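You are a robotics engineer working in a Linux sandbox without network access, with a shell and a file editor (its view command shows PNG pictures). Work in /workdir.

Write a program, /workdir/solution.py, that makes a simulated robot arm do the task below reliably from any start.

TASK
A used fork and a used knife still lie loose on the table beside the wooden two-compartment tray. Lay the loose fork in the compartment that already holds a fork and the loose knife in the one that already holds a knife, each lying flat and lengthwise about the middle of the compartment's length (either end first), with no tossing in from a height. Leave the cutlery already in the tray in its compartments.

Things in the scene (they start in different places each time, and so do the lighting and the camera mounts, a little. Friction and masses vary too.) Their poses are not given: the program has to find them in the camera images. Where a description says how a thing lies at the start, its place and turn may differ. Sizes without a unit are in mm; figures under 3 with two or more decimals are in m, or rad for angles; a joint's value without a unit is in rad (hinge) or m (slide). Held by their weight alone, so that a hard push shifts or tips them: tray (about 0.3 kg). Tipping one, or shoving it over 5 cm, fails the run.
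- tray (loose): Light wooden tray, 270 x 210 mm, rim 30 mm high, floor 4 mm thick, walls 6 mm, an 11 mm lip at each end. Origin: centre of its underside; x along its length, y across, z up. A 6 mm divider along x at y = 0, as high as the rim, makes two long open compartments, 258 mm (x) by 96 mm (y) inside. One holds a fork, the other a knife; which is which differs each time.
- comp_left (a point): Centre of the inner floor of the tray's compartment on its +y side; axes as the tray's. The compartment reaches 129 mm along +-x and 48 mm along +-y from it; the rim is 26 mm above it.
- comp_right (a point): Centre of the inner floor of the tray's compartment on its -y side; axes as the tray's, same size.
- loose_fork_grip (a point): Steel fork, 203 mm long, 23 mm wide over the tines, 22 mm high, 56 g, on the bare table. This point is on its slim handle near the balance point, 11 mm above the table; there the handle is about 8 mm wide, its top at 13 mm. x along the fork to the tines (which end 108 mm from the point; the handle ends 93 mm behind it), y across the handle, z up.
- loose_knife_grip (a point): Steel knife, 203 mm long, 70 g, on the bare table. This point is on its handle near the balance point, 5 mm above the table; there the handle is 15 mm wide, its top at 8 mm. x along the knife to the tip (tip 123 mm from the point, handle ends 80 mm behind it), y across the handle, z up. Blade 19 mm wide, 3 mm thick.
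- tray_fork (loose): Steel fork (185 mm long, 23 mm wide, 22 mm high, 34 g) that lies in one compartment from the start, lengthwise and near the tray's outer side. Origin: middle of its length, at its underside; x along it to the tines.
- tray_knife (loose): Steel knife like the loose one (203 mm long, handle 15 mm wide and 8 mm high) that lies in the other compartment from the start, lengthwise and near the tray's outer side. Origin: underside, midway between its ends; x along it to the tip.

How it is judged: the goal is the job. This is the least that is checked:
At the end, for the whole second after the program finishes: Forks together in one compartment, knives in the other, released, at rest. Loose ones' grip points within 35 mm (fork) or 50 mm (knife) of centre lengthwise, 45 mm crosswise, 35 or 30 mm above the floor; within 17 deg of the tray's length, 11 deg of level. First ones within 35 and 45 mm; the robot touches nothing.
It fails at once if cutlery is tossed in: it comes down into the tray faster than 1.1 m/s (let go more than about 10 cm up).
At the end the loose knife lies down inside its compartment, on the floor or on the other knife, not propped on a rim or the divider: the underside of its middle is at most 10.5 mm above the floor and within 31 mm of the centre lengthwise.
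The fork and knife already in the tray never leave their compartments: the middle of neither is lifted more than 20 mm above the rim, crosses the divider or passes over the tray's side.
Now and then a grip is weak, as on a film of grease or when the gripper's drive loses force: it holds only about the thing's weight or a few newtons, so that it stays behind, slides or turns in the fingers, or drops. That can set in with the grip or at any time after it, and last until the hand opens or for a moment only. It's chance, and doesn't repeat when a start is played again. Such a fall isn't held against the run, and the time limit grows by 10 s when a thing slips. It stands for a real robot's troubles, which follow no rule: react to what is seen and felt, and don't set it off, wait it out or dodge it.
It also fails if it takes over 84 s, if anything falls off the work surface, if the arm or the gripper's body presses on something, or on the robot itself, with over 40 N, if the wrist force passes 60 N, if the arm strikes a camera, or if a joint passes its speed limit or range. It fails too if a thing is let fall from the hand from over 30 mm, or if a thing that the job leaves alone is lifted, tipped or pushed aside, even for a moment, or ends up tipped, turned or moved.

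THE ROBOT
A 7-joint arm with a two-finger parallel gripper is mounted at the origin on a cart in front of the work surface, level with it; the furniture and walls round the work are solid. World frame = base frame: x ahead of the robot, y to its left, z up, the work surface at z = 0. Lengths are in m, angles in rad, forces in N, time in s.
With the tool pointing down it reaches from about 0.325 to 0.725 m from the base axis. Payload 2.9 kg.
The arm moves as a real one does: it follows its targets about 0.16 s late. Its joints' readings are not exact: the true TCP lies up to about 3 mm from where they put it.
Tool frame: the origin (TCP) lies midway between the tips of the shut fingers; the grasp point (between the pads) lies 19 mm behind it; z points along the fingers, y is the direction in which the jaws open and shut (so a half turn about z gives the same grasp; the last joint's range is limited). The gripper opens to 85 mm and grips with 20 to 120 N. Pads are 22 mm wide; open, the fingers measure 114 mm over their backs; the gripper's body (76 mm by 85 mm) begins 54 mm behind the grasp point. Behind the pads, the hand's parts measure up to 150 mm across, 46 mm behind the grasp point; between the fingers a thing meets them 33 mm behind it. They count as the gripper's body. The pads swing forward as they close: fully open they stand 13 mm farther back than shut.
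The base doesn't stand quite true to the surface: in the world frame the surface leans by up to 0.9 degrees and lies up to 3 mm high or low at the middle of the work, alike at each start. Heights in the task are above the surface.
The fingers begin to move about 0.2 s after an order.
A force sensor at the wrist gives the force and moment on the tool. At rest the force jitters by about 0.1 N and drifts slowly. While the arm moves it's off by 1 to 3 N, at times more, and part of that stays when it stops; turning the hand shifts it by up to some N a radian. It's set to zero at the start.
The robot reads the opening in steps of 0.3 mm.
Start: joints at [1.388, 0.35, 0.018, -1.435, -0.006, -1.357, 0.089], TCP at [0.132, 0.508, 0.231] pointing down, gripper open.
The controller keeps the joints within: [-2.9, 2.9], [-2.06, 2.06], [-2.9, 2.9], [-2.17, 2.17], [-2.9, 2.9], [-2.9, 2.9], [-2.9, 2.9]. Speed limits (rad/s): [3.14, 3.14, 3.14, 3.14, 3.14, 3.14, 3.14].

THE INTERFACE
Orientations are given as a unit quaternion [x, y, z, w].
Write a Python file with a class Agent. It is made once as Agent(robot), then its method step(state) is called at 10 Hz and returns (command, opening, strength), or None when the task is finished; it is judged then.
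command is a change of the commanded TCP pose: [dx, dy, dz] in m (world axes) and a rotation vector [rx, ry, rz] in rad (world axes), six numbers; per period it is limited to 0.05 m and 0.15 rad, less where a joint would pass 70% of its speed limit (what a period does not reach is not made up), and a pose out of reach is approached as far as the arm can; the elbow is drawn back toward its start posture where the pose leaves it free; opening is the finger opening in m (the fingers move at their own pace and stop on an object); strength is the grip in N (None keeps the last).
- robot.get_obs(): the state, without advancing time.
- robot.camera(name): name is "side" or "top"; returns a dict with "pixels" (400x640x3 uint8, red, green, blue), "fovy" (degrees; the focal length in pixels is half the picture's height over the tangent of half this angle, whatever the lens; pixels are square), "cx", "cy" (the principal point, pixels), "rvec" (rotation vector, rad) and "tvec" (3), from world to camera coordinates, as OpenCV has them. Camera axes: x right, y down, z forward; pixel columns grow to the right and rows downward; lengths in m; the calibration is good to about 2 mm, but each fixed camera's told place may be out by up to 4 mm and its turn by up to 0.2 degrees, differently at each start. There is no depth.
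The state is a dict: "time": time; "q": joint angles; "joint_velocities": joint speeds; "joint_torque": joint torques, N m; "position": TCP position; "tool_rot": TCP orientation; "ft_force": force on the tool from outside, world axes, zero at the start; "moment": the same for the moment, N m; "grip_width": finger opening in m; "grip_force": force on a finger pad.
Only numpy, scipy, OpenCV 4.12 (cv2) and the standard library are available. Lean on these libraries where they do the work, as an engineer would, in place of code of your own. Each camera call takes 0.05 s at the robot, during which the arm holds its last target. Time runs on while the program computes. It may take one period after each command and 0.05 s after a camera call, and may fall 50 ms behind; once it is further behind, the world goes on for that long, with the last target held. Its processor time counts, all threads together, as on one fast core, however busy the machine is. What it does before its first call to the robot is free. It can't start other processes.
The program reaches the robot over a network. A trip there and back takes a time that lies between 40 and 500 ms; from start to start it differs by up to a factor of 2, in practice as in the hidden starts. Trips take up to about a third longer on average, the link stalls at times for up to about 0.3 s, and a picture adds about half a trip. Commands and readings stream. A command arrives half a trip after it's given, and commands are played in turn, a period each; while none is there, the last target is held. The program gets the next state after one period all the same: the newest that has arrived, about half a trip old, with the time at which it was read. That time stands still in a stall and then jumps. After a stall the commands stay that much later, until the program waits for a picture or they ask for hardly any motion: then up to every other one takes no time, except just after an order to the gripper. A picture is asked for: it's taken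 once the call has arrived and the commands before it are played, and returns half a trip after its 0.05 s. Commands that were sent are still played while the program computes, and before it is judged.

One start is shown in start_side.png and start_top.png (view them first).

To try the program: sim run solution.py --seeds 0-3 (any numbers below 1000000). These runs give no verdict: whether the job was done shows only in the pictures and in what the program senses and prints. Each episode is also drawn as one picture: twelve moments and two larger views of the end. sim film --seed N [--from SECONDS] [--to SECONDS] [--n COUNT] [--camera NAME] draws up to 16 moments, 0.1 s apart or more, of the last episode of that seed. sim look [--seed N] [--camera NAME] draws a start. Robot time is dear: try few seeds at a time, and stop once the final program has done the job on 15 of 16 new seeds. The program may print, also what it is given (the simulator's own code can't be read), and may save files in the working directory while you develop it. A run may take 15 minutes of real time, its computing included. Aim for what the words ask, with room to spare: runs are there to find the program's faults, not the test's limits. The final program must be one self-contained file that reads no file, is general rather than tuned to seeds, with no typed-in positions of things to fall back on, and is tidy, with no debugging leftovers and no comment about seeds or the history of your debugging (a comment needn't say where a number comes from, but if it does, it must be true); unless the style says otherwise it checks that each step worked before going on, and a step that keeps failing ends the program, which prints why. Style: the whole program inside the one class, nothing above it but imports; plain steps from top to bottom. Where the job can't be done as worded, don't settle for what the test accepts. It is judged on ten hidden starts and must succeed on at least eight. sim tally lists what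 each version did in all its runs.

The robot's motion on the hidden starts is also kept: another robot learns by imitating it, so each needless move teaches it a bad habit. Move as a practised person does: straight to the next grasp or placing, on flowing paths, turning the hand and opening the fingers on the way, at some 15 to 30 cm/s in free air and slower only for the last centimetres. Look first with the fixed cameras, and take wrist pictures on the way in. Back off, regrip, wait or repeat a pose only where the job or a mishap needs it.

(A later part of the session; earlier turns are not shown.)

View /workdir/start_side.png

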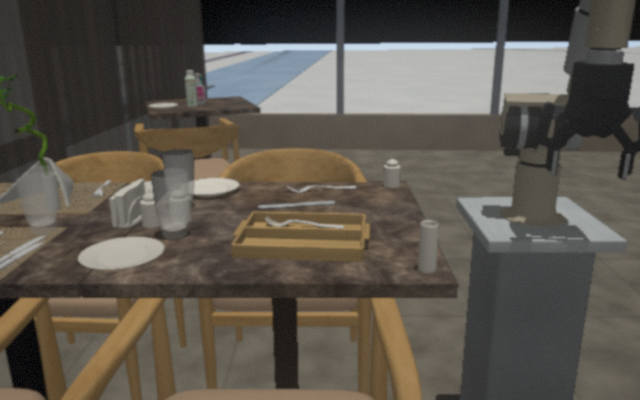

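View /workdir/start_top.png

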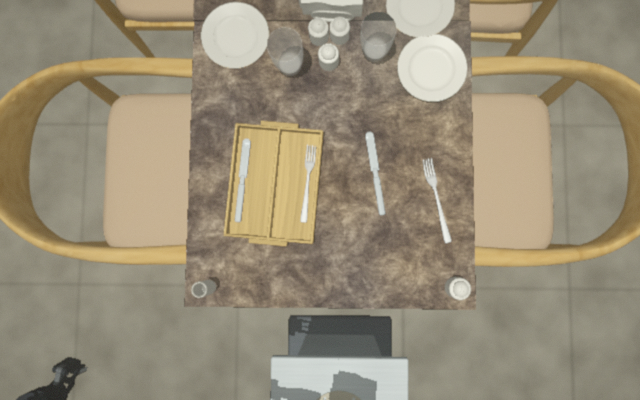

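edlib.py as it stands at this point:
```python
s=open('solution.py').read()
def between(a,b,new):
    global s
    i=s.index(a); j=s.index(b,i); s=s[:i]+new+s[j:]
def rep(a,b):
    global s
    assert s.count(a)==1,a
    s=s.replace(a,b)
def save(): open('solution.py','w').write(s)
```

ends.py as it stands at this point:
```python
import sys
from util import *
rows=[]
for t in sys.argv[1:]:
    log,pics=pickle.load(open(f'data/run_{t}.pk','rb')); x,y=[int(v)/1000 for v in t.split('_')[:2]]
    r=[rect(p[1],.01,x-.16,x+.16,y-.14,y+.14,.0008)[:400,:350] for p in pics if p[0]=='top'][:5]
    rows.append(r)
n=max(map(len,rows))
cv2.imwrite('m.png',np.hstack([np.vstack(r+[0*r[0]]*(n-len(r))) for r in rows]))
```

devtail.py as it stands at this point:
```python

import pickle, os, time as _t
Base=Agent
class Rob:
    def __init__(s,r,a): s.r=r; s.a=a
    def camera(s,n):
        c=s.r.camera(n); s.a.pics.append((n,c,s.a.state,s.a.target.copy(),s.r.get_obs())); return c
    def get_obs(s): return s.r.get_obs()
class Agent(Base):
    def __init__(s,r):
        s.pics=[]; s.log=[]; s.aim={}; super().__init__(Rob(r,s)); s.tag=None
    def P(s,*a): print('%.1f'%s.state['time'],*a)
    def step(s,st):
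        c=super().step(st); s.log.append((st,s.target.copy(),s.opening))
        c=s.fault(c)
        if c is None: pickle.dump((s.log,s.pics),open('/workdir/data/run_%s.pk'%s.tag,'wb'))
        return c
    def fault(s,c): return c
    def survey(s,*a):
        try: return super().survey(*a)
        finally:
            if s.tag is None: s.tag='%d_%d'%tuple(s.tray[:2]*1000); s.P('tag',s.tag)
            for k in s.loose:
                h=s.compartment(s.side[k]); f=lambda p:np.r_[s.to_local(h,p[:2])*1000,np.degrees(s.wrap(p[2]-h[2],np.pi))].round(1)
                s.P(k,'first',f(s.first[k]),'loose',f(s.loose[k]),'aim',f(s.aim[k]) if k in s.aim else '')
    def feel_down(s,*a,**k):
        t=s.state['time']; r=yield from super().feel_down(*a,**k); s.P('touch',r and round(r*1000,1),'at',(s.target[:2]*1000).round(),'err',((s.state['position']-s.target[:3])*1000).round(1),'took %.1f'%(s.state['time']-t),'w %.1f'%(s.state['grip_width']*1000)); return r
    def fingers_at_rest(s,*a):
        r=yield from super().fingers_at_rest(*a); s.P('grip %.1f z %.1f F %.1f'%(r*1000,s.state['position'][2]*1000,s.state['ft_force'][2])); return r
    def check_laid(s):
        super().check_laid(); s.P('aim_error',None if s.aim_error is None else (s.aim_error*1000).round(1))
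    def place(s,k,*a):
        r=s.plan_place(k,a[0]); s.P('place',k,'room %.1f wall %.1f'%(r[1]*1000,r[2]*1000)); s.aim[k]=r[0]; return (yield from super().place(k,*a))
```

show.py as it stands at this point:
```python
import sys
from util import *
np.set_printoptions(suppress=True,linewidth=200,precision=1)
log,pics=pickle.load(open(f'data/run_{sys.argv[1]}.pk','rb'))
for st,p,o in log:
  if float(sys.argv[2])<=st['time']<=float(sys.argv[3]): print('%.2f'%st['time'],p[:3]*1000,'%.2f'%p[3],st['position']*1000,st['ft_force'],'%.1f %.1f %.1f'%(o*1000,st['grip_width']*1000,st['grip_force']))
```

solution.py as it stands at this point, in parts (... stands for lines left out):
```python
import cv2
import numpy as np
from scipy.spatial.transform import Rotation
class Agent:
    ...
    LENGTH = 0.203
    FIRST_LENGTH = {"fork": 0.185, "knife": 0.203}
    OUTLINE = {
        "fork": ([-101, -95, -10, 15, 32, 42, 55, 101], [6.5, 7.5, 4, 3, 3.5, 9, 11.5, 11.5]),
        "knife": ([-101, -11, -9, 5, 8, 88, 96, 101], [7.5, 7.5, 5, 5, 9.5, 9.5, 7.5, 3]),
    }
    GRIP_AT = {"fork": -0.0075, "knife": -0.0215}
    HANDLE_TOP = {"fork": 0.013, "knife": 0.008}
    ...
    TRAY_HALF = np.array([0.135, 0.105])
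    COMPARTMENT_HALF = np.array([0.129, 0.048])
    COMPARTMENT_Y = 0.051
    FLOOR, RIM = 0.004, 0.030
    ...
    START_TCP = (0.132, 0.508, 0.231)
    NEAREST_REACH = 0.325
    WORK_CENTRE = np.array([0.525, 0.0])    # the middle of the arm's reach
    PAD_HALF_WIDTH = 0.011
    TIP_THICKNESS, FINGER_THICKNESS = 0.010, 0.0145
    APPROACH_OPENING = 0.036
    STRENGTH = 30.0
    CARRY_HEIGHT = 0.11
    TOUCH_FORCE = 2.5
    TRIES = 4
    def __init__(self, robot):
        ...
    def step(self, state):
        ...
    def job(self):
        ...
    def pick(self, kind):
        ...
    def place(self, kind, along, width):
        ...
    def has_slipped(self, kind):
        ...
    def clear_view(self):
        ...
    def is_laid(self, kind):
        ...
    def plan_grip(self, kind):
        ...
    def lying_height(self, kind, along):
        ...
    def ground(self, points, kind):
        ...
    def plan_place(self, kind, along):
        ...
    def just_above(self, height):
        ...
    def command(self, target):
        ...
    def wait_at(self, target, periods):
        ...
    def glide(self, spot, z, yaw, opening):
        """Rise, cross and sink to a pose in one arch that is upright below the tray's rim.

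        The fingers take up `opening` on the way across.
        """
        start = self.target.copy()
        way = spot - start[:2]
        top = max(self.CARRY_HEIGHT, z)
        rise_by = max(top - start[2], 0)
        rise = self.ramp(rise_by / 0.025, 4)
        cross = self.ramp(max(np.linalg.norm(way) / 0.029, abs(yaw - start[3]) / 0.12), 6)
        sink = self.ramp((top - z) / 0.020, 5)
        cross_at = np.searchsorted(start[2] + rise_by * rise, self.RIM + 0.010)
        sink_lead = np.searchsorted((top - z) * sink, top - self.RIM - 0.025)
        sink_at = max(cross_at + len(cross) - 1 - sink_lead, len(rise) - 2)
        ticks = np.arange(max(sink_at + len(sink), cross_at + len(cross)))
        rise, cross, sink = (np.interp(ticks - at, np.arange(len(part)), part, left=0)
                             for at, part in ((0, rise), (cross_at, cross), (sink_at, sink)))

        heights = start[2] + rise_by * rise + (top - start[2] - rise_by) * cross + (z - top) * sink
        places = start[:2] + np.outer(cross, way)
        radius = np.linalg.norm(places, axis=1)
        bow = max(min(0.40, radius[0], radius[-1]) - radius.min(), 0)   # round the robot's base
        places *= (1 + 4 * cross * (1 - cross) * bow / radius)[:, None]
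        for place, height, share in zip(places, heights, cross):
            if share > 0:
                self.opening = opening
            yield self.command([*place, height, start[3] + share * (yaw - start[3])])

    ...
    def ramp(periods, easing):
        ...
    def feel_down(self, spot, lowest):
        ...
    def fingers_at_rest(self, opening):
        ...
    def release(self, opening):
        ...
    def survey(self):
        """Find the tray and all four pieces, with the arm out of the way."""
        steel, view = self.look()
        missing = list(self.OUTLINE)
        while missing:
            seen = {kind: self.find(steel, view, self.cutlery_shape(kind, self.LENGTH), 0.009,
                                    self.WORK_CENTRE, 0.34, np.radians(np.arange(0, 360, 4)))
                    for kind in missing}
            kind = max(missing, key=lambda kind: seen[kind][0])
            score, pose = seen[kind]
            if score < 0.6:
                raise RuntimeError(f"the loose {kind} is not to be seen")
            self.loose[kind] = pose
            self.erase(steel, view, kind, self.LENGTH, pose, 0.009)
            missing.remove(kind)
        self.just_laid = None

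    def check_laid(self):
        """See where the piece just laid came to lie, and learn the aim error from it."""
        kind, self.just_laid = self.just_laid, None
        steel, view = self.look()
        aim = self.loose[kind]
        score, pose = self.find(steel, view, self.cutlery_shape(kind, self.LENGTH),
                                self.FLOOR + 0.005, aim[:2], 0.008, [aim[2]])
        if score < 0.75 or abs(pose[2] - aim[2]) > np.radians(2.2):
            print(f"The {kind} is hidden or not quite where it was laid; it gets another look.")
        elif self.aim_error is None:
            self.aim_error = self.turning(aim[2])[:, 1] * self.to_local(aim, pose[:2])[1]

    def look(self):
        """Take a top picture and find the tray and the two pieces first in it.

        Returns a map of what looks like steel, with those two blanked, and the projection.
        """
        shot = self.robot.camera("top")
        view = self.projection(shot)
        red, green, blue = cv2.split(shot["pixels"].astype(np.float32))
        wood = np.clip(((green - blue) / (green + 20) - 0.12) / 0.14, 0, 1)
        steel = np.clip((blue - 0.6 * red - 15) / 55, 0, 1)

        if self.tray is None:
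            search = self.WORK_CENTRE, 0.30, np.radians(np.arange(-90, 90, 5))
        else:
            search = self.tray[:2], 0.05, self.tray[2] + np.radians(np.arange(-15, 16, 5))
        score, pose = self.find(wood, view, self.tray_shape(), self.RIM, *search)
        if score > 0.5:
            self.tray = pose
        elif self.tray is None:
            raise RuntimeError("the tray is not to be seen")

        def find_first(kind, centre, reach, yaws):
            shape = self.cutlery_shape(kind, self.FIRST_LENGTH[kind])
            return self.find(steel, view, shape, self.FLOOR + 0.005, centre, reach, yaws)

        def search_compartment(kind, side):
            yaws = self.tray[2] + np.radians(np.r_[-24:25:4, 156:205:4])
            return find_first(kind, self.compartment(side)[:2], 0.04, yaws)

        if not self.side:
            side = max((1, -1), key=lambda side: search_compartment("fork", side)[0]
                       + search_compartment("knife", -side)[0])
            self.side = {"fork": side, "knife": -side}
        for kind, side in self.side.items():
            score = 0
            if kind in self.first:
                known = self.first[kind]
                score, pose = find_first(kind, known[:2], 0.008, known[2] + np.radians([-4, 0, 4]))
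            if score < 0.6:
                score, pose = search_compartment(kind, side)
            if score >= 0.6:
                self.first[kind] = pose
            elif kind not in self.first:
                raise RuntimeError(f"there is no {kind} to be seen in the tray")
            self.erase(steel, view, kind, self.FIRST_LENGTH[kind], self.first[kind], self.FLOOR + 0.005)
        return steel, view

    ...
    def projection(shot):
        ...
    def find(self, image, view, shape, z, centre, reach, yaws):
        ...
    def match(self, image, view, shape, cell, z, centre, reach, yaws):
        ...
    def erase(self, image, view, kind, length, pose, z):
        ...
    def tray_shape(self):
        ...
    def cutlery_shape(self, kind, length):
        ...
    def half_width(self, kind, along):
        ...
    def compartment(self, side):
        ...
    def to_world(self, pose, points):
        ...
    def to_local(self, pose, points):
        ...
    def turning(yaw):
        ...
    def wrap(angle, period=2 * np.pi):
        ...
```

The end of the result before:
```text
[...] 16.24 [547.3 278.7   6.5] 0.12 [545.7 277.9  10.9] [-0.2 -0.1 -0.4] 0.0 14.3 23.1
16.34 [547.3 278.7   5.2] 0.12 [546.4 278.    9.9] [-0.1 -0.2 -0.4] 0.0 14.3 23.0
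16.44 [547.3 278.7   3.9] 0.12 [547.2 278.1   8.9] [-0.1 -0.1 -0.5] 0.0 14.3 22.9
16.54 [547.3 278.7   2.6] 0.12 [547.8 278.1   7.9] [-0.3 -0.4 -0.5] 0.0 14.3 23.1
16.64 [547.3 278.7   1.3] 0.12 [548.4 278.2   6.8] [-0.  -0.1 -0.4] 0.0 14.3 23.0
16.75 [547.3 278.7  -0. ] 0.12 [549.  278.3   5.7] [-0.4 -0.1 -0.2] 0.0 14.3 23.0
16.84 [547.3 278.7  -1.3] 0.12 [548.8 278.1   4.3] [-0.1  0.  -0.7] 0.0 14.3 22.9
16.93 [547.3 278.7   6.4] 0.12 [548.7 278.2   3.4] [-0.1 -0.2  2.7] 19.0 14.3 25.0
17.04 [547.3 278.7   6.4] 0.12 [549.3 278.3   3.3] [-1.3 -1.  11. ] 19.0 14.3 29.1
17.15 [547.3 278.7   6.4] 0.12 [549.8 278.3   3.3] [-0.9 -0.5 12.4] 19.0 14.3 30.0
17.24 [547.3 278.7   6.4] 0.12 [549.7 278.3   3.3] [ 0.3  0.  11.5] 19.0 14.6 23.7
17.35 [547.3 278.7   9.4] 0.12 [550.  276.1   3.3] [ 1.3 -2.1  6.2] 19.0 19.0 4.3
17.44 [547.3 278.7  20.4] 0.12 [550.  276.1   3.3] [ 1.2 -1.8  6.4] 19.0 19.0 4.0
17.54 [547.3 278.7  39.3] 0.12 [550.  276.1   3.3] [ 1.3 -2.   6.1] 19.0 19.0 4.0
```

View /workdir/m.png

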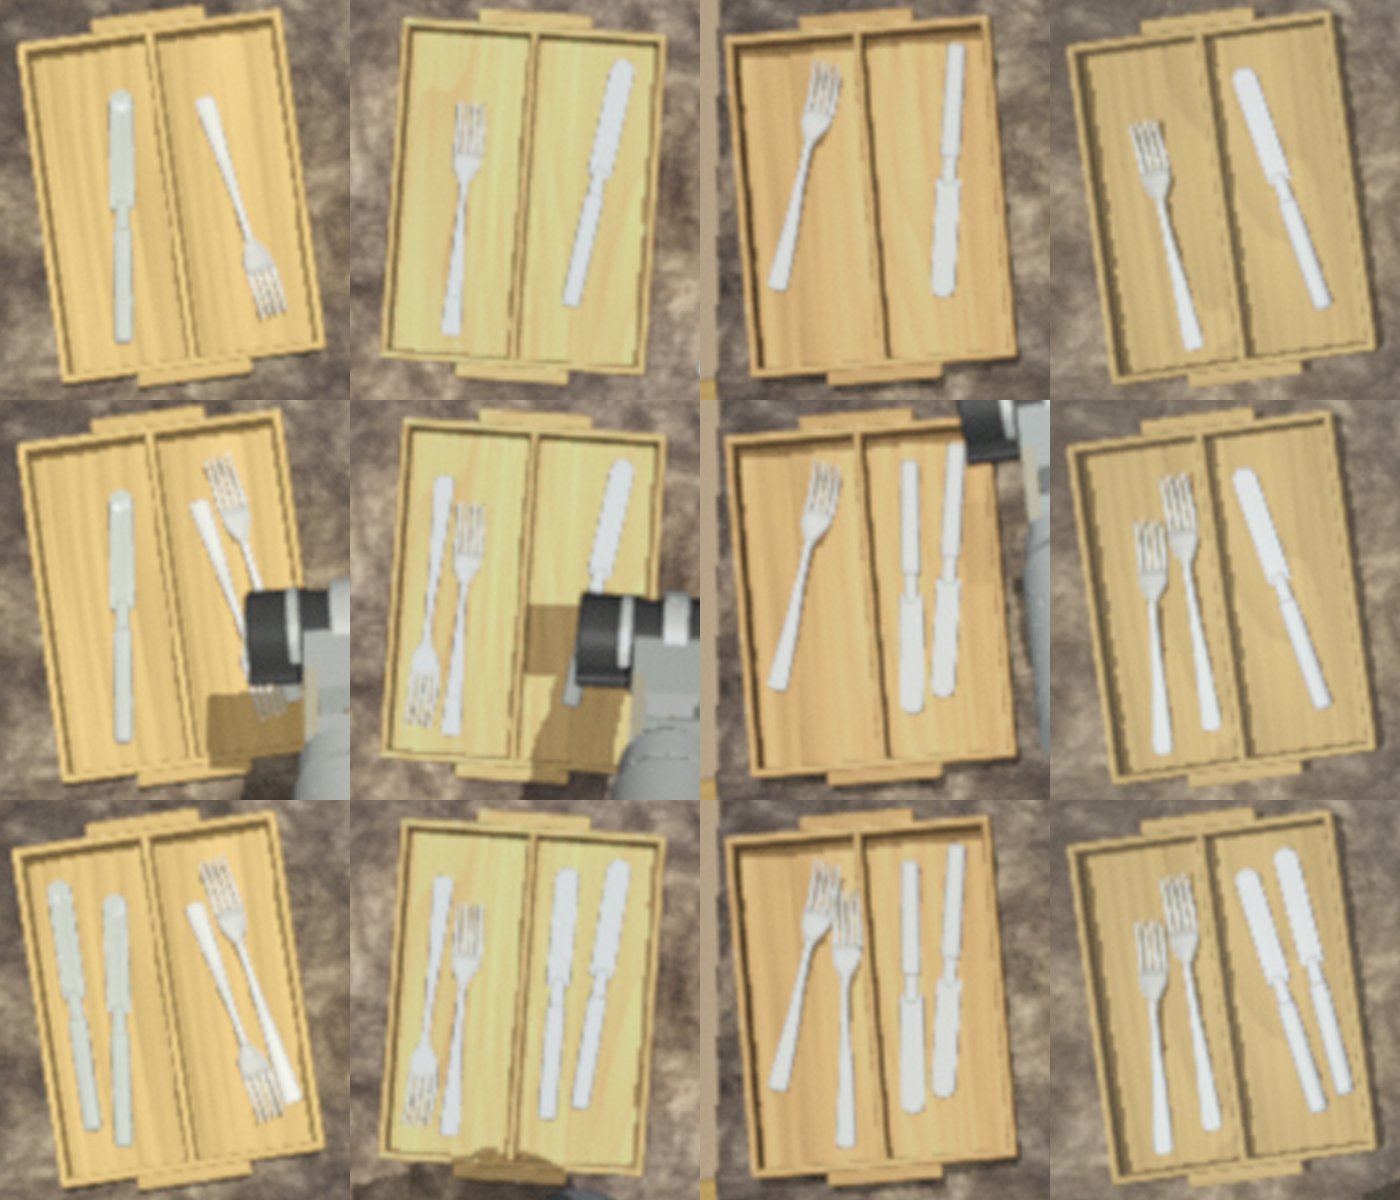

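```bash
cd /workdir; python3 - <<'E'
from edlib import *
rep("abs(yaw - start[3]) / 0.12), 6)","abs(yaw - start[3]) / 0.12), 8)")
rep("self.ramp((top - z) / 0.020, 5)","self.ramp((top - z) / 0.019, 5)")
rep("top - self.RIM - 0.025)","top - self.RIM - 0.035)")
rep("""        steel, view = self.look()
        missing""","""        steel, view = self.look(arm_in_view=False)
        missing""")
rep("""        steel, view = self.look()
        aim""","""        steel, view = self.look(arm_in_view=True)
        aim""")
rep("def look(self):","def look(self, arm_in_view):")
rep("""            if score < 0.6:
                score, pose = search_compartment(kind, side)
            if score >= 0.6:""","""            if score < 0.7 and not arm_in_view:
                score, pose = search_compartment(kind, side)
            if score >= (0.85 if arm_in_view else 0.6):""")
save()
E
cat >> devtail.py <<'E'
    def find(s,image,view,shape,z,centre,reach,yaws):
        r=super().find(image,view,shape,z,centre,reach,yaws); s.__dict__.setdefault('sc',[]).append('%.2f'%r[0]); return r
    def look(s,**k):
        if s.__dict__.get('sc'): s.P('scores',*s.sc[-6:])
        s.sc=[]; return super().look(**k)
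    def plan_grip(s,k):
        r=super().plan_grip(k); s.P('grip plan',k,(np.array(r)*1000).round()); return r
E
cat > fault.py <<'E'
    # forced drop on the first carry: where depends on the start
    def place(s,k,*a):
        r=s.plan_place(k,a[0]); s.P('place',k,'room %.1f wall %.1f'%(r[1]*1000,r[2]*1000)); s.aim[k]=r[0]
        s.held=(k,a[1]); s.np=s.__dict__.get('np',0)+1
        r=yield from Base.place(s,k,*a); s.held=None; return r
    def fault(s,c):
        if c is None or not s.__dict__.get('held'): return c
        k,w=s.held; done=s.__dict__.setdefault('done',{})
        if k not in done:
            y=s.to_local(s.tray,s.target[:2])[1]; at=WHERE[k]
            if (at=='lift') or (at!='lift' and y>at and s.target[2]>.04): done[k]=3; s.P('FORCED DROP',k,round(y,3))
        if done.get(k,0)>0:
            done[k]-=1; return c[0],w+.006,c[2]
        return c
E
mk(){ (cat solution.py devtail.py fault.py; echo "WHERE=$1") > $2; }
mk "dict(fork='lift',knife=-.2)" f1.py; mk "dict(fork=-.11,knife=-.11)" f2.py; mk "dict(fork=-.05,knife=-.05)" f3.py
sim run f1.py --seeds 3; sim run f2.py --seeds 4,6;  sim run f3.py --seeds 7,11
```

```text
seed 3: ran (26.77 s, 1.6 s of it while the program computed)
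  peaks (forces smoothed over 0.04 s; joint_speed as a share of its limit): {'wrist_N': 51.49, 'joint_speed': 0.49}
  printed:
    0.0 tag 581_148
    0.0 knife first [-8. 27.  0.] loose [-125.9 -304.3  -28. ] aim 
    0.0 fork first [  5. -27.  -1.] loose [ -85.3 -337.    10. ] aim 
    0.0 grip plan fork [-8. 36.  0.]
    5.4 touch 1.2 at [ 514. -241.] err [-0.5  0.3  2.8] took 0.8 w 35.9
    6.0 grip 6.2 z 4.2 F -1.2
    6.0 place fork room 18.6 wall 16.6
    6.0 FORCED DROP fork -0.387
    The fork slipped out of the fingers.
    8.1 scores 0.95 0.95 0.95 0.90 0.90 0.90
    8.1 knife first [-7. 27.  0.] loose [-124.1 -305.3  -28. ] aim 
    8.1 fork first [  5. -27.  -1.] loose [ -84.5 -340.9   10.5] aim [-0. 12.  0.]
    8.1 grip plan fork [-8. 36.  0.]
    10.8 touch 13.1 at [ 515. -244.] err [ -2.4 -21.2   9.3] took 0.1 w 35.9
    11.5 grip 0.0 z 14.3 F 17.8
    The fingers shut to 0.0 mm, which is not the fork's handle.
    13.8 scores 0.75 0.94 0.95 0.89 0.88 0.88
    13.8 knife first [-7. 27.  0.] loose [-125.9 -304.3  -28. ] aim 
    13.8 fork first [  5. -27.  -1.] loose [ -85.5 -341.1   11.5] aim [-0. 12.  0.]
    13.8 grip plan fork [-8. 36.  0.]
    16.4 touch 13.1 at [ 514. -244.] err [ -1.9 -20.4   9.3] took 0.1 w 35.9
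    17.1 grip 0.0 z 14.3 F 18.9
    The fingers shut to 0.0 mm, which is not the fork's handle.
    19.4 scores 0.75 0.94 0.95 0.89 0.90 0.89
    19.4 knife first [-7. 27.  0.] loose [-125.9 -304.3  -28. ] aim 
    19.4 fork first [  5. -27.  -1.] loose [ -87.2 -340.9   13. ] aim [-0. 12.  0.]
    19.4 grip plan fork [-8. 36.  0.]
    22.0 touch 13.1 at [ 512. -244.] err [ -1.8 -20.1   9.3] took 0.1 w 35.9
    22.7 grip 0.0 z 14.5 F 19.3
    The fingers shut to 0.0 mm, which is not the fork's handle.
    25.0 scores 0.75 0.94 0.95 0.89 0.90 0.89
    25.0 knife first [-7. 27.  0.] loose [-125.9 -304.3  -28. ] aim 
    25.0 fork first [  5. -27.  -1.] loose [ -89.2 -341.4   14. ] aim [-0. 12.  0.]
    Stopped: the fork is not in place after 4 tries
seed 3 drawn, picture: /workdir/pics/film_19_3.png
1 run
seed 4: ran (40.44 s, 1.92 s of it while the program computed)
  peaks (forces smoothed over 0.04 s; joint_speed as a share of its limit): {'wrist_N': 14.17, 'joint_speed': 0.26}
  printed:
    0.0 tag 629_99
    0.0 knife first [ 3. 26.  0.] loose [  18.9 -418.5   11. ] aim 
    0.0 fork first [  9. -25.  -1.] loose [ -76.8 -197.3  -56. ] aim 
    0.0 grip plan fork [-8. 36.  0.]
    5.3 touch 0.9 at [ 517. -130.] err [-0.4  0.2  4.2] took 1.0 w 35.9
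    6.0 grip 6.2 z 5.2 F -0.6
    6.0 place fork room 16.6 wall 14.6
    7.2 FORCED DROP fork -0.095
    The fork slipped out of the fingers.
    9.7 scores 0.95 0.94 0.95 0.91 0.93 0.91
    9.7 knife first [ 3. 26.  0.] loose [  18.9 -418.5   11. ] aim 
    9.7 fork first [  9.  -24.   -0.5] loose [-24.3  13.1   9. ] aim [ 0. 14.  0.]
    9.7 grip plan knife [-22.  36.   0.]
    16.8 touch None at [ 578. -269.] err [-0.2  0.2 16.6] took 4.0 w 35.9
    17.4 grip 13.7 z 3.6 F 1.6
    17.4 place knife room 13.5 wall 12.0
    The knife slipped out of the fingers.
    19.7 scores 0.69 0.94 0.95 0.94 0.92 0.92
    19.7 knife first [ 3. 26.  0.] loose [  16.  -413.9   11. ] aim [  0. -13.   0.]
    19.7 fork first [  9.  -24.   -0.5] loose [-24.3  13.1   9. ] aim [ 0. 14.  0.]
    19.7 grip plan knife [-22.  36.   0.]
    22.7 touch 8.5 at [ 576. -264.] err [ -0.7 -13.8   5.8] took 0.3 w 35.9
    23.4 grip 0.0 z 11.6 F 0.2
    The fingers shut to 0.0 mm, which is not the knife's handle.
    25.9 scores 0.69 0.94 0.95 0.94 0.92 0.92
    25.9 knife first [ 3. 26.  0.] loose [  15.8 -418.1   10.5] aim [  0. -13.   0.]
    25.9 fork first [  9.  -24.   -0.5] loose [-24.3  13.1   9. ] aim [ 0. 14.  0.]
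    25.9 grip plan knife [-22.  36.   0.]
    28.8 touch 8.6 at [ 575. -268.] err [ -0.6 -13.7   5.9] took 0.3 w 35.9
    29.5 grip 0.0 z 11.8 F -0.3
    The fingers shut to 0.0 mm, which is not the knife's handle.
    32.0 scores 0.69 0.94 0.95 0.94 0.92 0.92
    32.0 knife first [ 3. 26.  0.] loose [  15.6 -422.2   10. ] aim [  0. -13.   0.]
    32.0 fork first [  9.  -24.   -0.5] loose [-24.3  13.1   9. ] aim [ 0. 14.  0.]
    32.0 grip plan knife [-22.  36.   0.]
    35.2 touch 8.5 at [ 575. -272.] err [ -0.9 -14.    6.6] took 0.5 w 35.9
    36.0 grip 0.0 z 10.4 F -0.2
    The fingers shut to 0.0 mm, which is not the knife's handle.
    38.5 scores 0.69 0.94 0.95 0.94 0.92 0.92
    38.5 knife first [ 3. 26.  0.] loose [  15.9 -424.5    9.5] aim [  0. -13.   0.]
    38.5 fork first [  9.  -24.   -0.5] loose [-24.3  13.1   9. ] aim [ 0. 14.  0.]
    Stopped: the knife is not in place after 4 tries
seed 6: ran (22.35 s, 0.98 s of it while the program computed)
  peaks (forces smoothed over 0.04 s; joint_speed as a share of its limit): {'wrist_N': 18.69, 'joint_speed': 0.23}
  printed:
    0.0 tag 568_169
    0.0 knife first [  5.  -26.    0.5] loose [  37.4 -363.     2. ] aim 
    0.0 fork first [-10.9   1.3 -10.5] loose [  41.  -342.9    6. ] aim 
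    0.0 grip plan knife [-22.  36.   0.]
    6.0 touch 0.2 at [ 612. -246.] err [-1.1  0.4  5.2] took 1.2 w 35.9
    6.8 grip 13.7 z 4.1 F -0.6
    6.8 place knife room 12.4 wall 15.0
    8.5 FORCED DROP knife -0.088
    The knife slipped out of the fingers.
    11.3 scores 0.76 0.91 0.94 0.91 0.92 0.91
    11.3 knife first [  5.  -26.    0.5] loose [ -3.   10.6 -10. ] aim [-0. 10.  0.]
    11.3 fork first [-10.9   1.3 -10.5] loose [  41.  -342.9    6. ] aim 
    11.3 grip plan fork [-8. 36.  0.]
    15.7 touch -0.4 at [ 606. -124.] err [-0.1  0.1  6.1] took 1.3 w 35.9
    16.5 grip 6.2 z 0.9 F 8.1
    16.5 place fork room 4.2 wall 2.7
    17.8 FORCED DROP fork -0.089
    The fork slipped out of the fingers.
    20.4 scores 0.67 0.91 0.91 0.91 0.94 0.91
    20.4 knife first [  5. -25.   0.] loose [-2.8 14.5  9. ] aim [-0. 10.  0.]
    20.4 fork first [-10.9   1.3 -10.5] loose [  41.  -342.9    6. ] aim [-14. -24.  -6.]
    Stopped: the loose fork is not to be seen
seed 4 drawn, picture: /workdir/pics/film_21_4.png
seed 6 drawn, picture: /workdir/pics/film_21_6.png
2 run
seed 7: ran (38.98 s, 1.91 s of it while the program computed)
  peaks (forces smoothed over 0.04 s; joint_speed as a share of its limit): {'wrist_N': 33.13, 'joint_speed': 0.27}
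  printed:
    0.0 tag 571_214
    0.0 knife first [-3. 28. -1.] loose [  25.4 -541.2   12.5] aim 
    0.0 fork first [  6.  -25.    0.5] loose [ -23.6 -199.4  -62. ] aim 
    0.0 grip plan fork [-8. 36.  0.]
    5.1 touch 0.3 at [526. -26.] err [-0.5  0.1  4.9] took 1.1 w 35.9
    5.8 grip 6.2 z 4.6 F -0.5
    5.8 place fork room 15.6 wall 13.6
    7.4 FORCED DROP fork -0.045
    The fork slipped out of the fingers.
    9.9 scores 0.96 0.94 0.96 0.92 0.93 0.92
    9.9 knife first [-3. 28. -1.] loose [  25.4 -541.2   12.5] aim 
    9.9 fork first [  6.  -25.    0.5] loose [-8.3 17.5  4. ] aim [-0. 15.  0.]
    9.9 grip plan knife [-22.  36.   0.]
    14.3 touch 0.6 at [ 580. -273.] err [-0.1  0.2  5.3] took 1.1 w 35.9
    15.0 grip 14.0 z 1.9 F 7.8
    15.0 place knife room 13.2 wall 12.0
    17.2 FORCED DROP knife -0.032
    The knife slipped out of the fingers.
    20.0 scores 0.69 0.94 0.96 0.94 0.92 0.92
    20.0 knife first [-3. 28. -1.] loose [  0.3 -67.7   3.5] aim [  0. -14.   0.]
    20.0 fork first [  6.  -26.    0.5] loose [-7.5 12.5  2. ] aim [ 0. 14.  0.]
    20.0 grip plan knife [-2. 36.  4.]
    22.8 touch 27.9 at [572. 199.] err [ 1.8  0.1 20.7] took 0.1 w 35.9
    23.5 grip 0.0 z 43.9 F -0.5
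    The fingers shut to 0.0 mm, which is not the knife's handle.
    25.8 scores 0.61 0.94 0.96 0.68 0.77 0.94
    25.8 knife first [-3. 28. -1.] loose [  0.3 -67.7   3.5] aim [  0. -14.   0.]
    25.8 fork first [  6.  -26.    0.5] loose [-7.5 12.5  2. ] aim [ 0. 14.  0.]
    25.8 grip plan knife [-2. 36.  4.]
    28.6 touch 27.7 at [572. 199.] err [ 0.5  0.6 20.9] took 0.2 w 35.9
    29.2 grip 0.0 z 42.9 F -0.1
    The fingers shut to 0.0 mm, which is not the knife's handle.
    31.6 scores 0.61 0.94 0.96 0.68 0.77 0.94
    31.6 knife first [-3. 28. -1.] loose [  0.3 -67.7   3.5] aim [  0. -14.   0.]
    31.6 fork first [  6.  -26.    0.5] loose [-7.5 12.5  2. ] aim [ 0. 14.  0.]
    31.6 grip plan knife [-2. 36.  4.]
    34.3 touch 27.9 at [572. 199.] err [ 2.  -0.5 20.7] took 0.1 w 35.9
    35.0 grip 0.0 z 44.0 F 0.0
    The fingers shut to 0.0 mm, which is not the knife's handle.
    37.2 scores 0.61 0.94 0.96 0.68 0.77 0.94
    37.2 knife first [-3. 28. -1.] loose [  0.3 -67.7   3.5] aim [  0. -14.   0.]
    37.2 fork first [  6.  -26.    0.5] loose [-7.5 12.5  2. ] aim [ 0. 14.  0.]
    Stopped: the knife is not in place after 4 tries
seed 11: ran (36.81 s, 1.05 s of it while the program computed)
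  peaks (forces smoothed over 0.04 s; joint_speed as a share of its limit): {'wrist_N': 39.88, 'joint_speed': 0.29}
  printed:
    0.0 tag 525_182
    0.0 knife first [  9.  -24.   -0.5] loose [  90.3 -333.9   24.5] aim 
    0.0 fork first [-7. 29. -1.] loose [  40.5 -312.8   13.5] aim 
    0.0 grip plan fork [-8. 36.  0.]
    5.4 touch 0.5 at [522. -83.] err [-0.7  0.1  5.5] took 1.2 w 35.9
    6.2 grip 6.5 z 4.7 F -0.2
    6.2 place fork room 17.4 wall 15.6
    7.6 FORCED DROP fork -0.031
    The fork slipped out of the fingers.
    10.2 scores 0.79 0.93 0.96 0.81 0.93 0.90
    10.2 knife first [  8.9 -26.   -5.5] loose [  90.3 -334.9   24.5] aim 
    10.2 fork first [-7.  29.  -0.5] loose [  6. -84. -14.] aim [  0. -14.   0.]
    10.2 grip plan fork [-8. 15.  4.]
    16.7 touch None at [520. 153.] err [-0.2  0.2 12.6] took 3.9 w 14.8
    17.2 grip 6.2 z 4.4 F 10.8
    17.2 place fork room 17.6 wall 15.6
    22.9 touch None at [524. 222.] err [-0.2  0.2 12.4] took 3.9 w 6.2
    23.3 grip plan knife [-22.  36.   0.]
    30.3 touch None at [ 541. -217.] err [-0.2  0.2 12.9] took 3.9 w 35.9
    30.4 scores 0.68 0.93 0.96 0.94 0.93 0.93
    The fork is hidden or not quite where it was laid; it gets another look.
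    30.4 aim_error None
    30.8 grip 14.0 z 1.8 F 38.6
    30.8 place knife room 11.5 wall 12.0
    32.7 FORCED DROP knife -0.05
    The knife slipped out of the fingers.
    35.0 scores 0.68 0.93 0.96 0.94
    35.0 knife first [-1.1  0.9  4.5] loose [ 10. -27.   7.] aim [ 0. 12.  0.]
    35.0 fork first [-7.  28.  -0.5] loose [ -1.6 -16.3   3. ] aim [  0. -14.   0.]
    Both pieces lie in their compartments.
seed 7 drawn, picture: /workdir/pics/film_23_7.png
seed 11 drawn, picture: /workdir/pics/film_23_11.png
2 run
```

```bash
cd /workdir; sed -i "s/st\['grip_force'\]))/st['grip_force']),(st['q']*100).round().astype(int))/" show.py; python3 show.py 581_148 6.3 11;echo; python3 show.py 525_182 8 11;  python3 show.py 525_182 26 28;  python3 ends.py 629_99 568_169 571_214 525_182
```

View /workdir/m.png

```text
6.30 [ 514.4 -239.9   57.8] 0.20 [ 513.4 -240.1    9. ] [ 0.2 -0.3 -1.1] 0.0 7.4 1.4 [ -28   70  -12 -154   10  -92  -63]
6.39 [ 515.1 -236.7   78.7] 0.20 [ 511.5 -239.4   16. ] [ 0.3  0.1 -1.3] 0.0 12.2 0.0 [ -28   68  -12 -154    9  -93  -62]
6.50 [ 516.8 -229.    96.7] 0.19 [ 510.8 -239.1   31.5] [-0.1 -0.4 -0.5] 0.0 12.2 0.0 [ -28   66  -11 -153    8  -96  -62]
6.60 [ 519.7 -215.6  107.1] 0.19 [ 511.5 -238.5   50.3] [ 0.4 -0.3  0.6] 0.0 10.7 0.0 [ -28   63  -11 -152    8 -100  -61]
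6.70 [ 523.2 -196.1  113.5] 0.18 [ 511.8 -237.1   70.1] [-0.2 -0.1 -0.5] 36.0 0.0 0.0 [ -28   61  -11 -150    7 -104  -60]
6.80 [ 520.1 -194.9  126. ] 0.18 [ 513.2 -231.3   87.7] [ 0.1 -0.8 -0.4] 36.0 0.0 0.0 [ -27   58  -10 -149    6 -108  -58]
6.90 [ 512.5 -192.   144. ] 0.18 [ 516.2 -221.8  100.3] [ 0.3 -0.1 -0.3] 36.0 0.0 0.0 [ -26   56  -10 -148    6 -110  -56]
7.00 [ 499.1 -187.   156.5] 0.18 [ 518.2 -212.8  108.6] [ 0.6  0.4 -0.5] 36.0 1.5 0.0 [ -25   55  -10 -148    6 -112  -54]
7.10 [ 480.  -179.9  160. ] 0.18 [ 516.1 -212.3  120.1] [ 1.3 -0.1 -1.1] 36.0 15.7 0.0 [ -25   53   -9 -148    5 -113  -54]
7.19 [ 456.5 -171.1  160. ] 0.18 [ 511.  -213.4  135.1] [ 0.4 -0.5 -0.5] 36.0 29.4 0.0 [ -25   50   -9 -148    5 -116  -53]
7.30 [ 430.5 -161.3  160. ] 0.18 [ 500.4 -210.9  150.3] [ 0.5 -0.8 -0.2] 36.0 35.9 0.0 [ -25   46  -10 -150    5 -117  -53]
7.32 [ 404.5 -151.6  160. ] 0.18 [ 498.3 -209.4  151.7] [ 0.4 -0.2  0.2] 36.0 35.9 0.0 [ -25   46  -10 -151    5 -117  -53]
7.50 [ 381.  -142.8  160. ] 0.18 [ 465.7 -194.7  160. ] [ 1.2 -0.4  0.2] 36.0 35.9 0.0 [ -23   38  -11 -160    4 -116  -53]
7.60 [ 361.9 -135.6  160. ] 0.18 [ 450.1 -189.   160.5] [ 0.4 -0.5 -0.1] 36.0 35.9 0.0 [ -22   34  -12 -165    4 -115  -53]
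7.70 [ 348.5 -130.6  160. ] 0.18 [ 427.5 -182.   161.1] [-0.1 -1.5 -0.5] 36.0 35.9 0.0 [ -21   29  -13 -172    4 -113  -52]
7.80 [ 340.9 -127.8  160. ] 0.18 [ 404.1 -172.9  161.6] [-0.5 -1.6  0.1] 36.0 35.9 0.0 [ -19   24  -14 -179    4 -111  -52]
7.90 [ 337.8 -126.6  160. ] 0.18 [ 380.9 -164.2  161.8] [-1.8 -0.3  1. ] 36.0 35.9 0.0 [ -17   18  -14 -185    3 -111  -51]
8.00 [ 337.1 -126.3  160. ] 0.18 [ 362.7 -157.3  161.8] [-0.9 -0.2 -0.3] 36.0 35.9 0.0 [ -16   14  -15 -190    2 -110  -50]
8.09 [ 337.7 -126.7  159.8] 0.18 [ 350.4 -152.7  161.7] [-0.2  0.  -0.2] 36.0 35.9 0.0 [ -15   11  -15 -193    2 -109  -49]
8.76 [ 340.3 -128.4  159.1] 0.18 [ 332.9 -145.4  157.5] [ 0.1 -0.1 -0.5] 36.0 35.9 0.0 [ -13    8  -16 -199    1 -108  -49]
8.86 [ 346.6 -132.6  157.3] 0.18 [ 332.9 -145.4  157.5] [ 0.1 -0.2 -0.6] 36.0 35.9 0.0 [ -13    8  -16 -199    1 -108  -49]
8.96 [ 357.8 -140.   154.2] 0.18 [ 333.1 -145.5  157.5] [ 0.2 -0.2 -0.5] 36.0 35.9 0.0 [ -13    8  -16 -199    1 -108  -49]
9.06 [ 373.7 -150.6  149.7] 0.18 [ 333.9 -146.   156.1] [-0.5  0.6 -0.9] 36.0 35.9 0.0 [ -14    8  -16 -198    1 -108  -49]
9.15 [ 393.3 -163.6  144.2] 0.19 [ 340.  -149.   155.1] [-0.  -0.5 -0.2] 36.0 35.9 0.0 [ -14   10  -16 -197    1 -108  -50]
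9.26 [ 415.  -178.   138.1] 0.19 [ 350.7 -156.8  152.5] [-0.7 -0.2 -0.2] 36.0 35.9 0.0 [ -15   13  -16 -194    2 -107  -52]
9.36 [ 437.2 -192.7  131.9] 0.20 [ 364.6 -166.6  148.8] [-0.9 -0.   0.2] 36.0 35.9 0.0 [ -17   17  -16 -190    3 -107  -53]
9.46 [ 458.9 -207.1  125.8] 0.20 [ 382.6 -178.1  144. ] [-0.3 -0.4 -0. ] 36.0 35.9 0.0 [ -20   23  -15 -185    3 -107  -56]
9.56 [ 478.5 -220.1  120.3] 0.20 [ 403.2 -191.7  138.5] [-0.  -1.1  0.7] 36.0 35.9 0.0 [ -22   28  -14 -179    4 -107  -58]
9.66 [ 494.4 -230.7  114.3] 0.21 [ 425.7 -206.4  132.5] [-0.2 -0.4  0.1] 36.0 35.9 0.0 [ -25   34  -13 -173    4 -107  -60]
9.75 [ 505.6 -238.1  105.3] 0.21 [ 445.2 -219.3  126.9] [ 0.7 -0.2  0.1] 36.0 35.9 0.0 [ -28   40  -11 -167    4 -108  -61]
9.86 [ 511.9 -242.3   91.8] 0.21 [ 466.5 -233.8  120.3] [ 0.4 -0.6 -0.2] 36.0 35.9 0.0 [ -31   45  -10 -160    4 -109  -62]
9.96 [ 514.5 -244.    74.9] 0.21 [ 483.4 -246.1  113.5] [ 0.3 -0.8 -0.6] 36.0 35.9 0.0 [ -33   50   -8 -155    4 -109  -63]
10.06 [ 515.1 -244.4   57.1] 0.21 [ 494.1 -256.4  104.7] [ 0.1 -0.7 -0.3] 36.0 35.9 0.0 [ -35   54   -7 -151    4 -109  -63]
10.16 [ 515.1 -244.4   39.4] 0.21 [ 502.1 -260.9   92.4] [ 0.5 -0.6 -0.4] 36.0 35.9 0.0 [ -36   57   -6 -149    4 -108  -63]
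10.26 [ 515.1 -244.4   23.3] 0.21 [ 506.7 -263.7   77.3] [ 0.1 -1.  -0.2] 36.0 35.9 0.0 [ -37   60   -5 -149    4 -105  -64]
10.36 [ 515.1 -244.4   11.5] 0.21 [ 512.4 -265.7   62.7] [ 0.4 -1.   0.2] 36.0 35.9 0.0 [ -37   62   -5 -149    3 -102  -64]
10.46 [ 515.1 -244.4    5.6] 0.21 [ 513.5 -266.3   45.7] [-1.  -0.7 -0.4] 36.0 35.9 0.0 [ -37   64   -5 -150    3  -99  -64]
10.56 [ 515.1 -244.4    4.2] 0.21 [ 513.7 -266.3   29.8] [ 0.1  0.2 -0.5] 36.0 35.9 0.0 [ -37   67   -4 -151    3  -95  -64]
10.66 [ 515.1 -244.4    3.8] 0.21 [ 512.9 -265.7   16.7] [-0.2 -0.3 -1.2] 36.0 35.9 0.0 [ -38   68   -4 -152    3  -93  -64]
10.75 [ 515.1 -244.4   17.6] 0.21 [ 512.7 -265.6   13.1] [-4.   3.6 34.8] 0.0 35.9 17.7 [ -38   69   -4 -153    3  -92  -64]
10.86 [ 515.1 -244.4   17.6] 0.21 [ 512.9 -265.6   12.9] [-8.1  5.4 44.4] 0.0 35.9 22.0 [ -37   69   -4 -153    3  -92  -64]
10.96 [ 515.1 -244.4   17.6] 0.21 [ 513.  -265.7   12.9] [-9.4  6.6 45.2] 0.0 35.9 22.4 [ -37   69   -4 -153    2  -92  -63]

8.01 [523.6 217.4  91.8] -0.14 [522.4 116.1 113.8] [-0.2  0.3 -0.6] 0.0 6.5 29.2 [  35   48   -6 -157    3 -109   35]
8.11 [523.6 220.6  76.5] -0.14 [522.5 142.9 113.9] [ 0.2  0.1 -0.1] 0.0 10.1 0.0 [  39   49   -5 -155    3 -109   42]
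8.21 [523.6 221.4  59.7] -0.14 [522.2 168.8 113.8] [ 0.1 -0.2  0.6] 0.0 12.5 0.0 [  43   51   -5 -153    3 -110   49]
8.31 [523.6 221.4  43. ] -0.14 [521.1 192.5 111.8] [0.2 1.8 0.2] 0.0 12.5 0.0 [  46   52   -4 -151    2 -110   54]
8.41 [523.6 221.4  27.6] -0.14 [520.8 205.7 106.4] [-0.2 -0.   0.9] 0.0 8.9 0.0 [  48   54   -3 -151    2 -110   57]
8.51 [523.6 221.4  19.7] -0.14 [521.4 215.3  95.9] [ 0.1  0.2 -0.5] 0.0 0.0 0.0 [  49   55   -3 -150    2 -108   60]
8.61 [523.6 221.4  31.7] -0.14 [525.  220.8  82.8] [-0.1 -0.2  1. ] 0.0 0.0 0.0 [  49   58   -3 -150    2 -105   61]
8.71 [523.  221.1  52.3] -0.14 [526.  222.6  66.4] [-0.8 -0.   0.1] 36.0 0.0 0.0 [  49   60   -2 -152    2 -102   61]
8.81 [520.1 219.9  76.3] -0.14 [526.  223.3  50.1] [-0.1 -0.4  0.5] 36.0 0.0 0.0 [  49   62   -2 -153    2  -98   61]
8.91 [513.3 217.  100.2] -0.14 [524.7 223.5  38.4] [-0.  -0.3 -0.7] 36.0 0.0 0.0 [  49   64   -2 -154    1  -96   61]
9.00 [501.3 211.9 124.1] -0.14 [523.8 223.5  36.9] [-0.  -0.2  0.9] 36.0 0.0 0.0 [  49   64   -2 -154    1  -96   61]
9.11 [484.1 204.7 144.7] -0.14 [520.  221.2  40.3] [-0.6 -0.8 -1.7] 36.0 0.0 0.0 [  49   63   -2 -154    1  -98   62]
9.21 [463.  195.7 156.7] -0.14 [518.7 219.4  57.4] [ 1.1 -1.2  0.4] 36.0 3.6 0.0 [  49   61   -2 -153    1 -102   62]
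9.31 [439.6 185.8 160. ] -0.14 [517.7 217.9  79.2] [0.2 0.9 0.2] 36.0 18.4 0.0 [  49   57   -2 -152    1 -106   62]
9.41 [415.6 175.7 160. ] -0.14 [512.  214.3 102.6] [-0.1  0.3 -0.6] 36.0 33.3 0.0 [  49   53   -2 -152    1 -110   62]
9.50 [392.2 165.8 160. ] -0.14 [505.9 210.2 126.1] [ 1.8  0.4 -0.4] 36.0 35.9 0.0 [  49   49   -2 -152    1 -113   62]
9.61 [371.  156.9 160. ] -0.14 [489.6 203.  148.4] [0.2 0.4 0.7] 36.0 35.9 0.0 [  50   43   -3 -155    1 -116   62]
9.71 [353.9 149.6 160. ] -0.14 [470.2 194.5 161.8] [ 0.2 -0.1  0.2] 36.0 35.9 0.0 [  51   37   -4 -160    1 -117   62]
9.81 [341.9 144.5 160. ] -0.14 [446.8 184.4 168.3] [ 0.  -0.9  0.8] 36.0 35.9 0.0 [  52   31   -5 -166    1 -117   62]
9.91 [335.  141.6 160. ] -0.14 [423.2 174.5 170.9] [-0.4 -0.3  0.3] 36.0 35.9 0.0 [  54   26   -6 -173    1 -116   63]
10.01 [332.2 140.4 160. ] -0.14 [400.1 165.3 171.9] [0.2 0.3 0.3] 36.0 35.9 0.0 [  56   20   -7 -179    1 -115   64]
10.11 [331.6 140.2 160. ] -0.14 [378.1 156.8 172.3] [0.3 0.2 0.3] 36.0 35.9 0.0 [  57   15   -8 -185    1 -114   64]
10.21 [332.3 140.2 159.8] -0.14 [360.2 150.8 172.3] [ 0.1 -0.6 -0.6] 14.8 35.9 0.0 [  59   11   -8 -190    1 -113   65]
10.96 [335.5 140.4 159. ] -0.14 [331.4 140.4 171.4] [ 0.2 -0.3  0.1] 14.8 35.9 0.0 [  62    4  -10 -198    0 -112   66]
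26.06 [ 541.  -217.2   10.9] 0.29 [ 543.4 -217.4   79.8] [-0.4  0.3 -0. ] 36.0 35.9 0.0 [ -31   61    1 -146    0 -107  -58]
26.16 [ 541.  -217.2    4.9] 0.29 [ 543.5 -218.2   62.6] [0.3 0.  0.5] 36.0 35.9 0.0 [ -31   63    1 -148   -1 -103  -58]
26.26 [ 541.  -217.2    3.5] 0.29 [ 543.5 -218.4   46.2] [-0.1 -0.7 -0.2] 36.0 35.9 0.0 [ -31   65    1 -149   -1 -100  -58]
26.36 [ 541.  -217.2    3.1] 0.29 [ 543.  -218.3   32.6] [ 0.1 -0.2 -0.3] 36.0 35.9 0.0 [ -31   67    1 -150   -1  -97  -58]
26.46 [ 541.  -217.2    2.7] 0.29 [ 542.1 -217.8   23.1] [-0.2  0.   0.5] 36.0 35.9 0.0 [ -31   68    1 -151   -1  -95  -58]
26.56 [ 541.  -217.2    2.3] 0.29 [ 541.7 -217.5   18.3] [-0.1 -0.1  0.1] 36.0 35.9 0.0 [ -31   68    1 -151   -1  -95  -58]
26.66 [ 541.  -217.2    1.9] 0.29 [ 541.5 -217.3   16.2] [ 0.1 -0.2  0.2] 36.0 35.9 0.0 [ -32   69    1 -151   -1  -94  -58]
26.76 [ 541.  -217.2    1.5] 0.29 [ 541.3 -217.2   15.1] [ 0.1 -0.   0.2] 36.0 35.9 0.0 [ -32   69    1 -151   -1  -94  -58]
26.85 [ 541.  -217.2    1.1] 0.29 [ 541.2 -217.1   14.4] [-0.1 -0.1  0.3] 36.0 35.9 0.0 [ -32   69    1 -152   -1  -94  -58]
26.96 [ 541.  -217.2    0.7] 0.29 [ 541.  -217.    13.7] [ 0.1 -0.1  0.1] 36.0 35.9 0.0 [ -32   69    2 -152   -1  -94  -58]
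27.06 [ 541.  -217.2    0.3] 0.29 [ 541.  -217.    13.3] [ 0.  -0.2  0.2] 36.0 35.9 0.0 [ -32   69    2 -152   -1  -94  -58]
27.16 [ 541.  -217.2   -0.1] 0.29 [ 540.9 -217.    12.8] [ 0.  -0.1  0.3] 36.0 35.9 0.0 [ -32   69    2 -152   -1  -94  -58]
27.25 [ 541.  -217.2   -0.5] 0.29 [ 540.9 -217.    12.4] [ 0.2 -0.2  0.2] 36.0 35.9 0.0 [ -32   69    2 -152   -1  -93  -58]
27.36 [ 541.  -217.2   -0.9] 0.29 [ 540.8 -217.    11.9] [ 0.  -0.   0.1] 36.0 35.9 0.0 [ -32   69    2 -152   -1  -93  -58]
27.46 [ 541.  -217.2   -1.3] 0.29 [ 540.8 -217.    11.5] [0.1 0.  0.3] 36.0 35.9 0.0 [ -32   69    2 -152   -1  -93  -58]
27.56 [ 541.  -217.2   -1.7] 0.29 [ 540.8 -217.    11.1] [ 0.1 -0.1  0. ] 36.0 35.9 0.0 [ -32   69    2 -152   -1  -93  -58]
27.66 [ 541.  -217.2   -2.1] 0.29 [ 540.8 -217.    10.7] [-0.  -0.3  0. ] 36.0 35.9 0.0 [ -32   69    2 -152   -1  -93  -58]
27.76 [ 541.  -217.2   -2.5] 0.29 [ 540.8 -217.    10.3] [-0.1 -0.2  0.3] 36.0 35.9 0.0 [ -32   69    2 -152   -1  -93  -58]
27.86 [ 541.  -217.2   -2.9] 0.29 [ 540.8 -217.     9.9] [ 0.  -0.3  0.2] 36.0 35.9 0.0 [ -32   69    2 -152   -1  -93  -58]
27.96 [ 541.  -217.2   -3.3] 0.29 [ 540.8 -217.     9.5] [-0.1 -0.1  0.1] 36.0 35.9 0.0 [ -32   69    2 -152   -2  -93  -58]
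```

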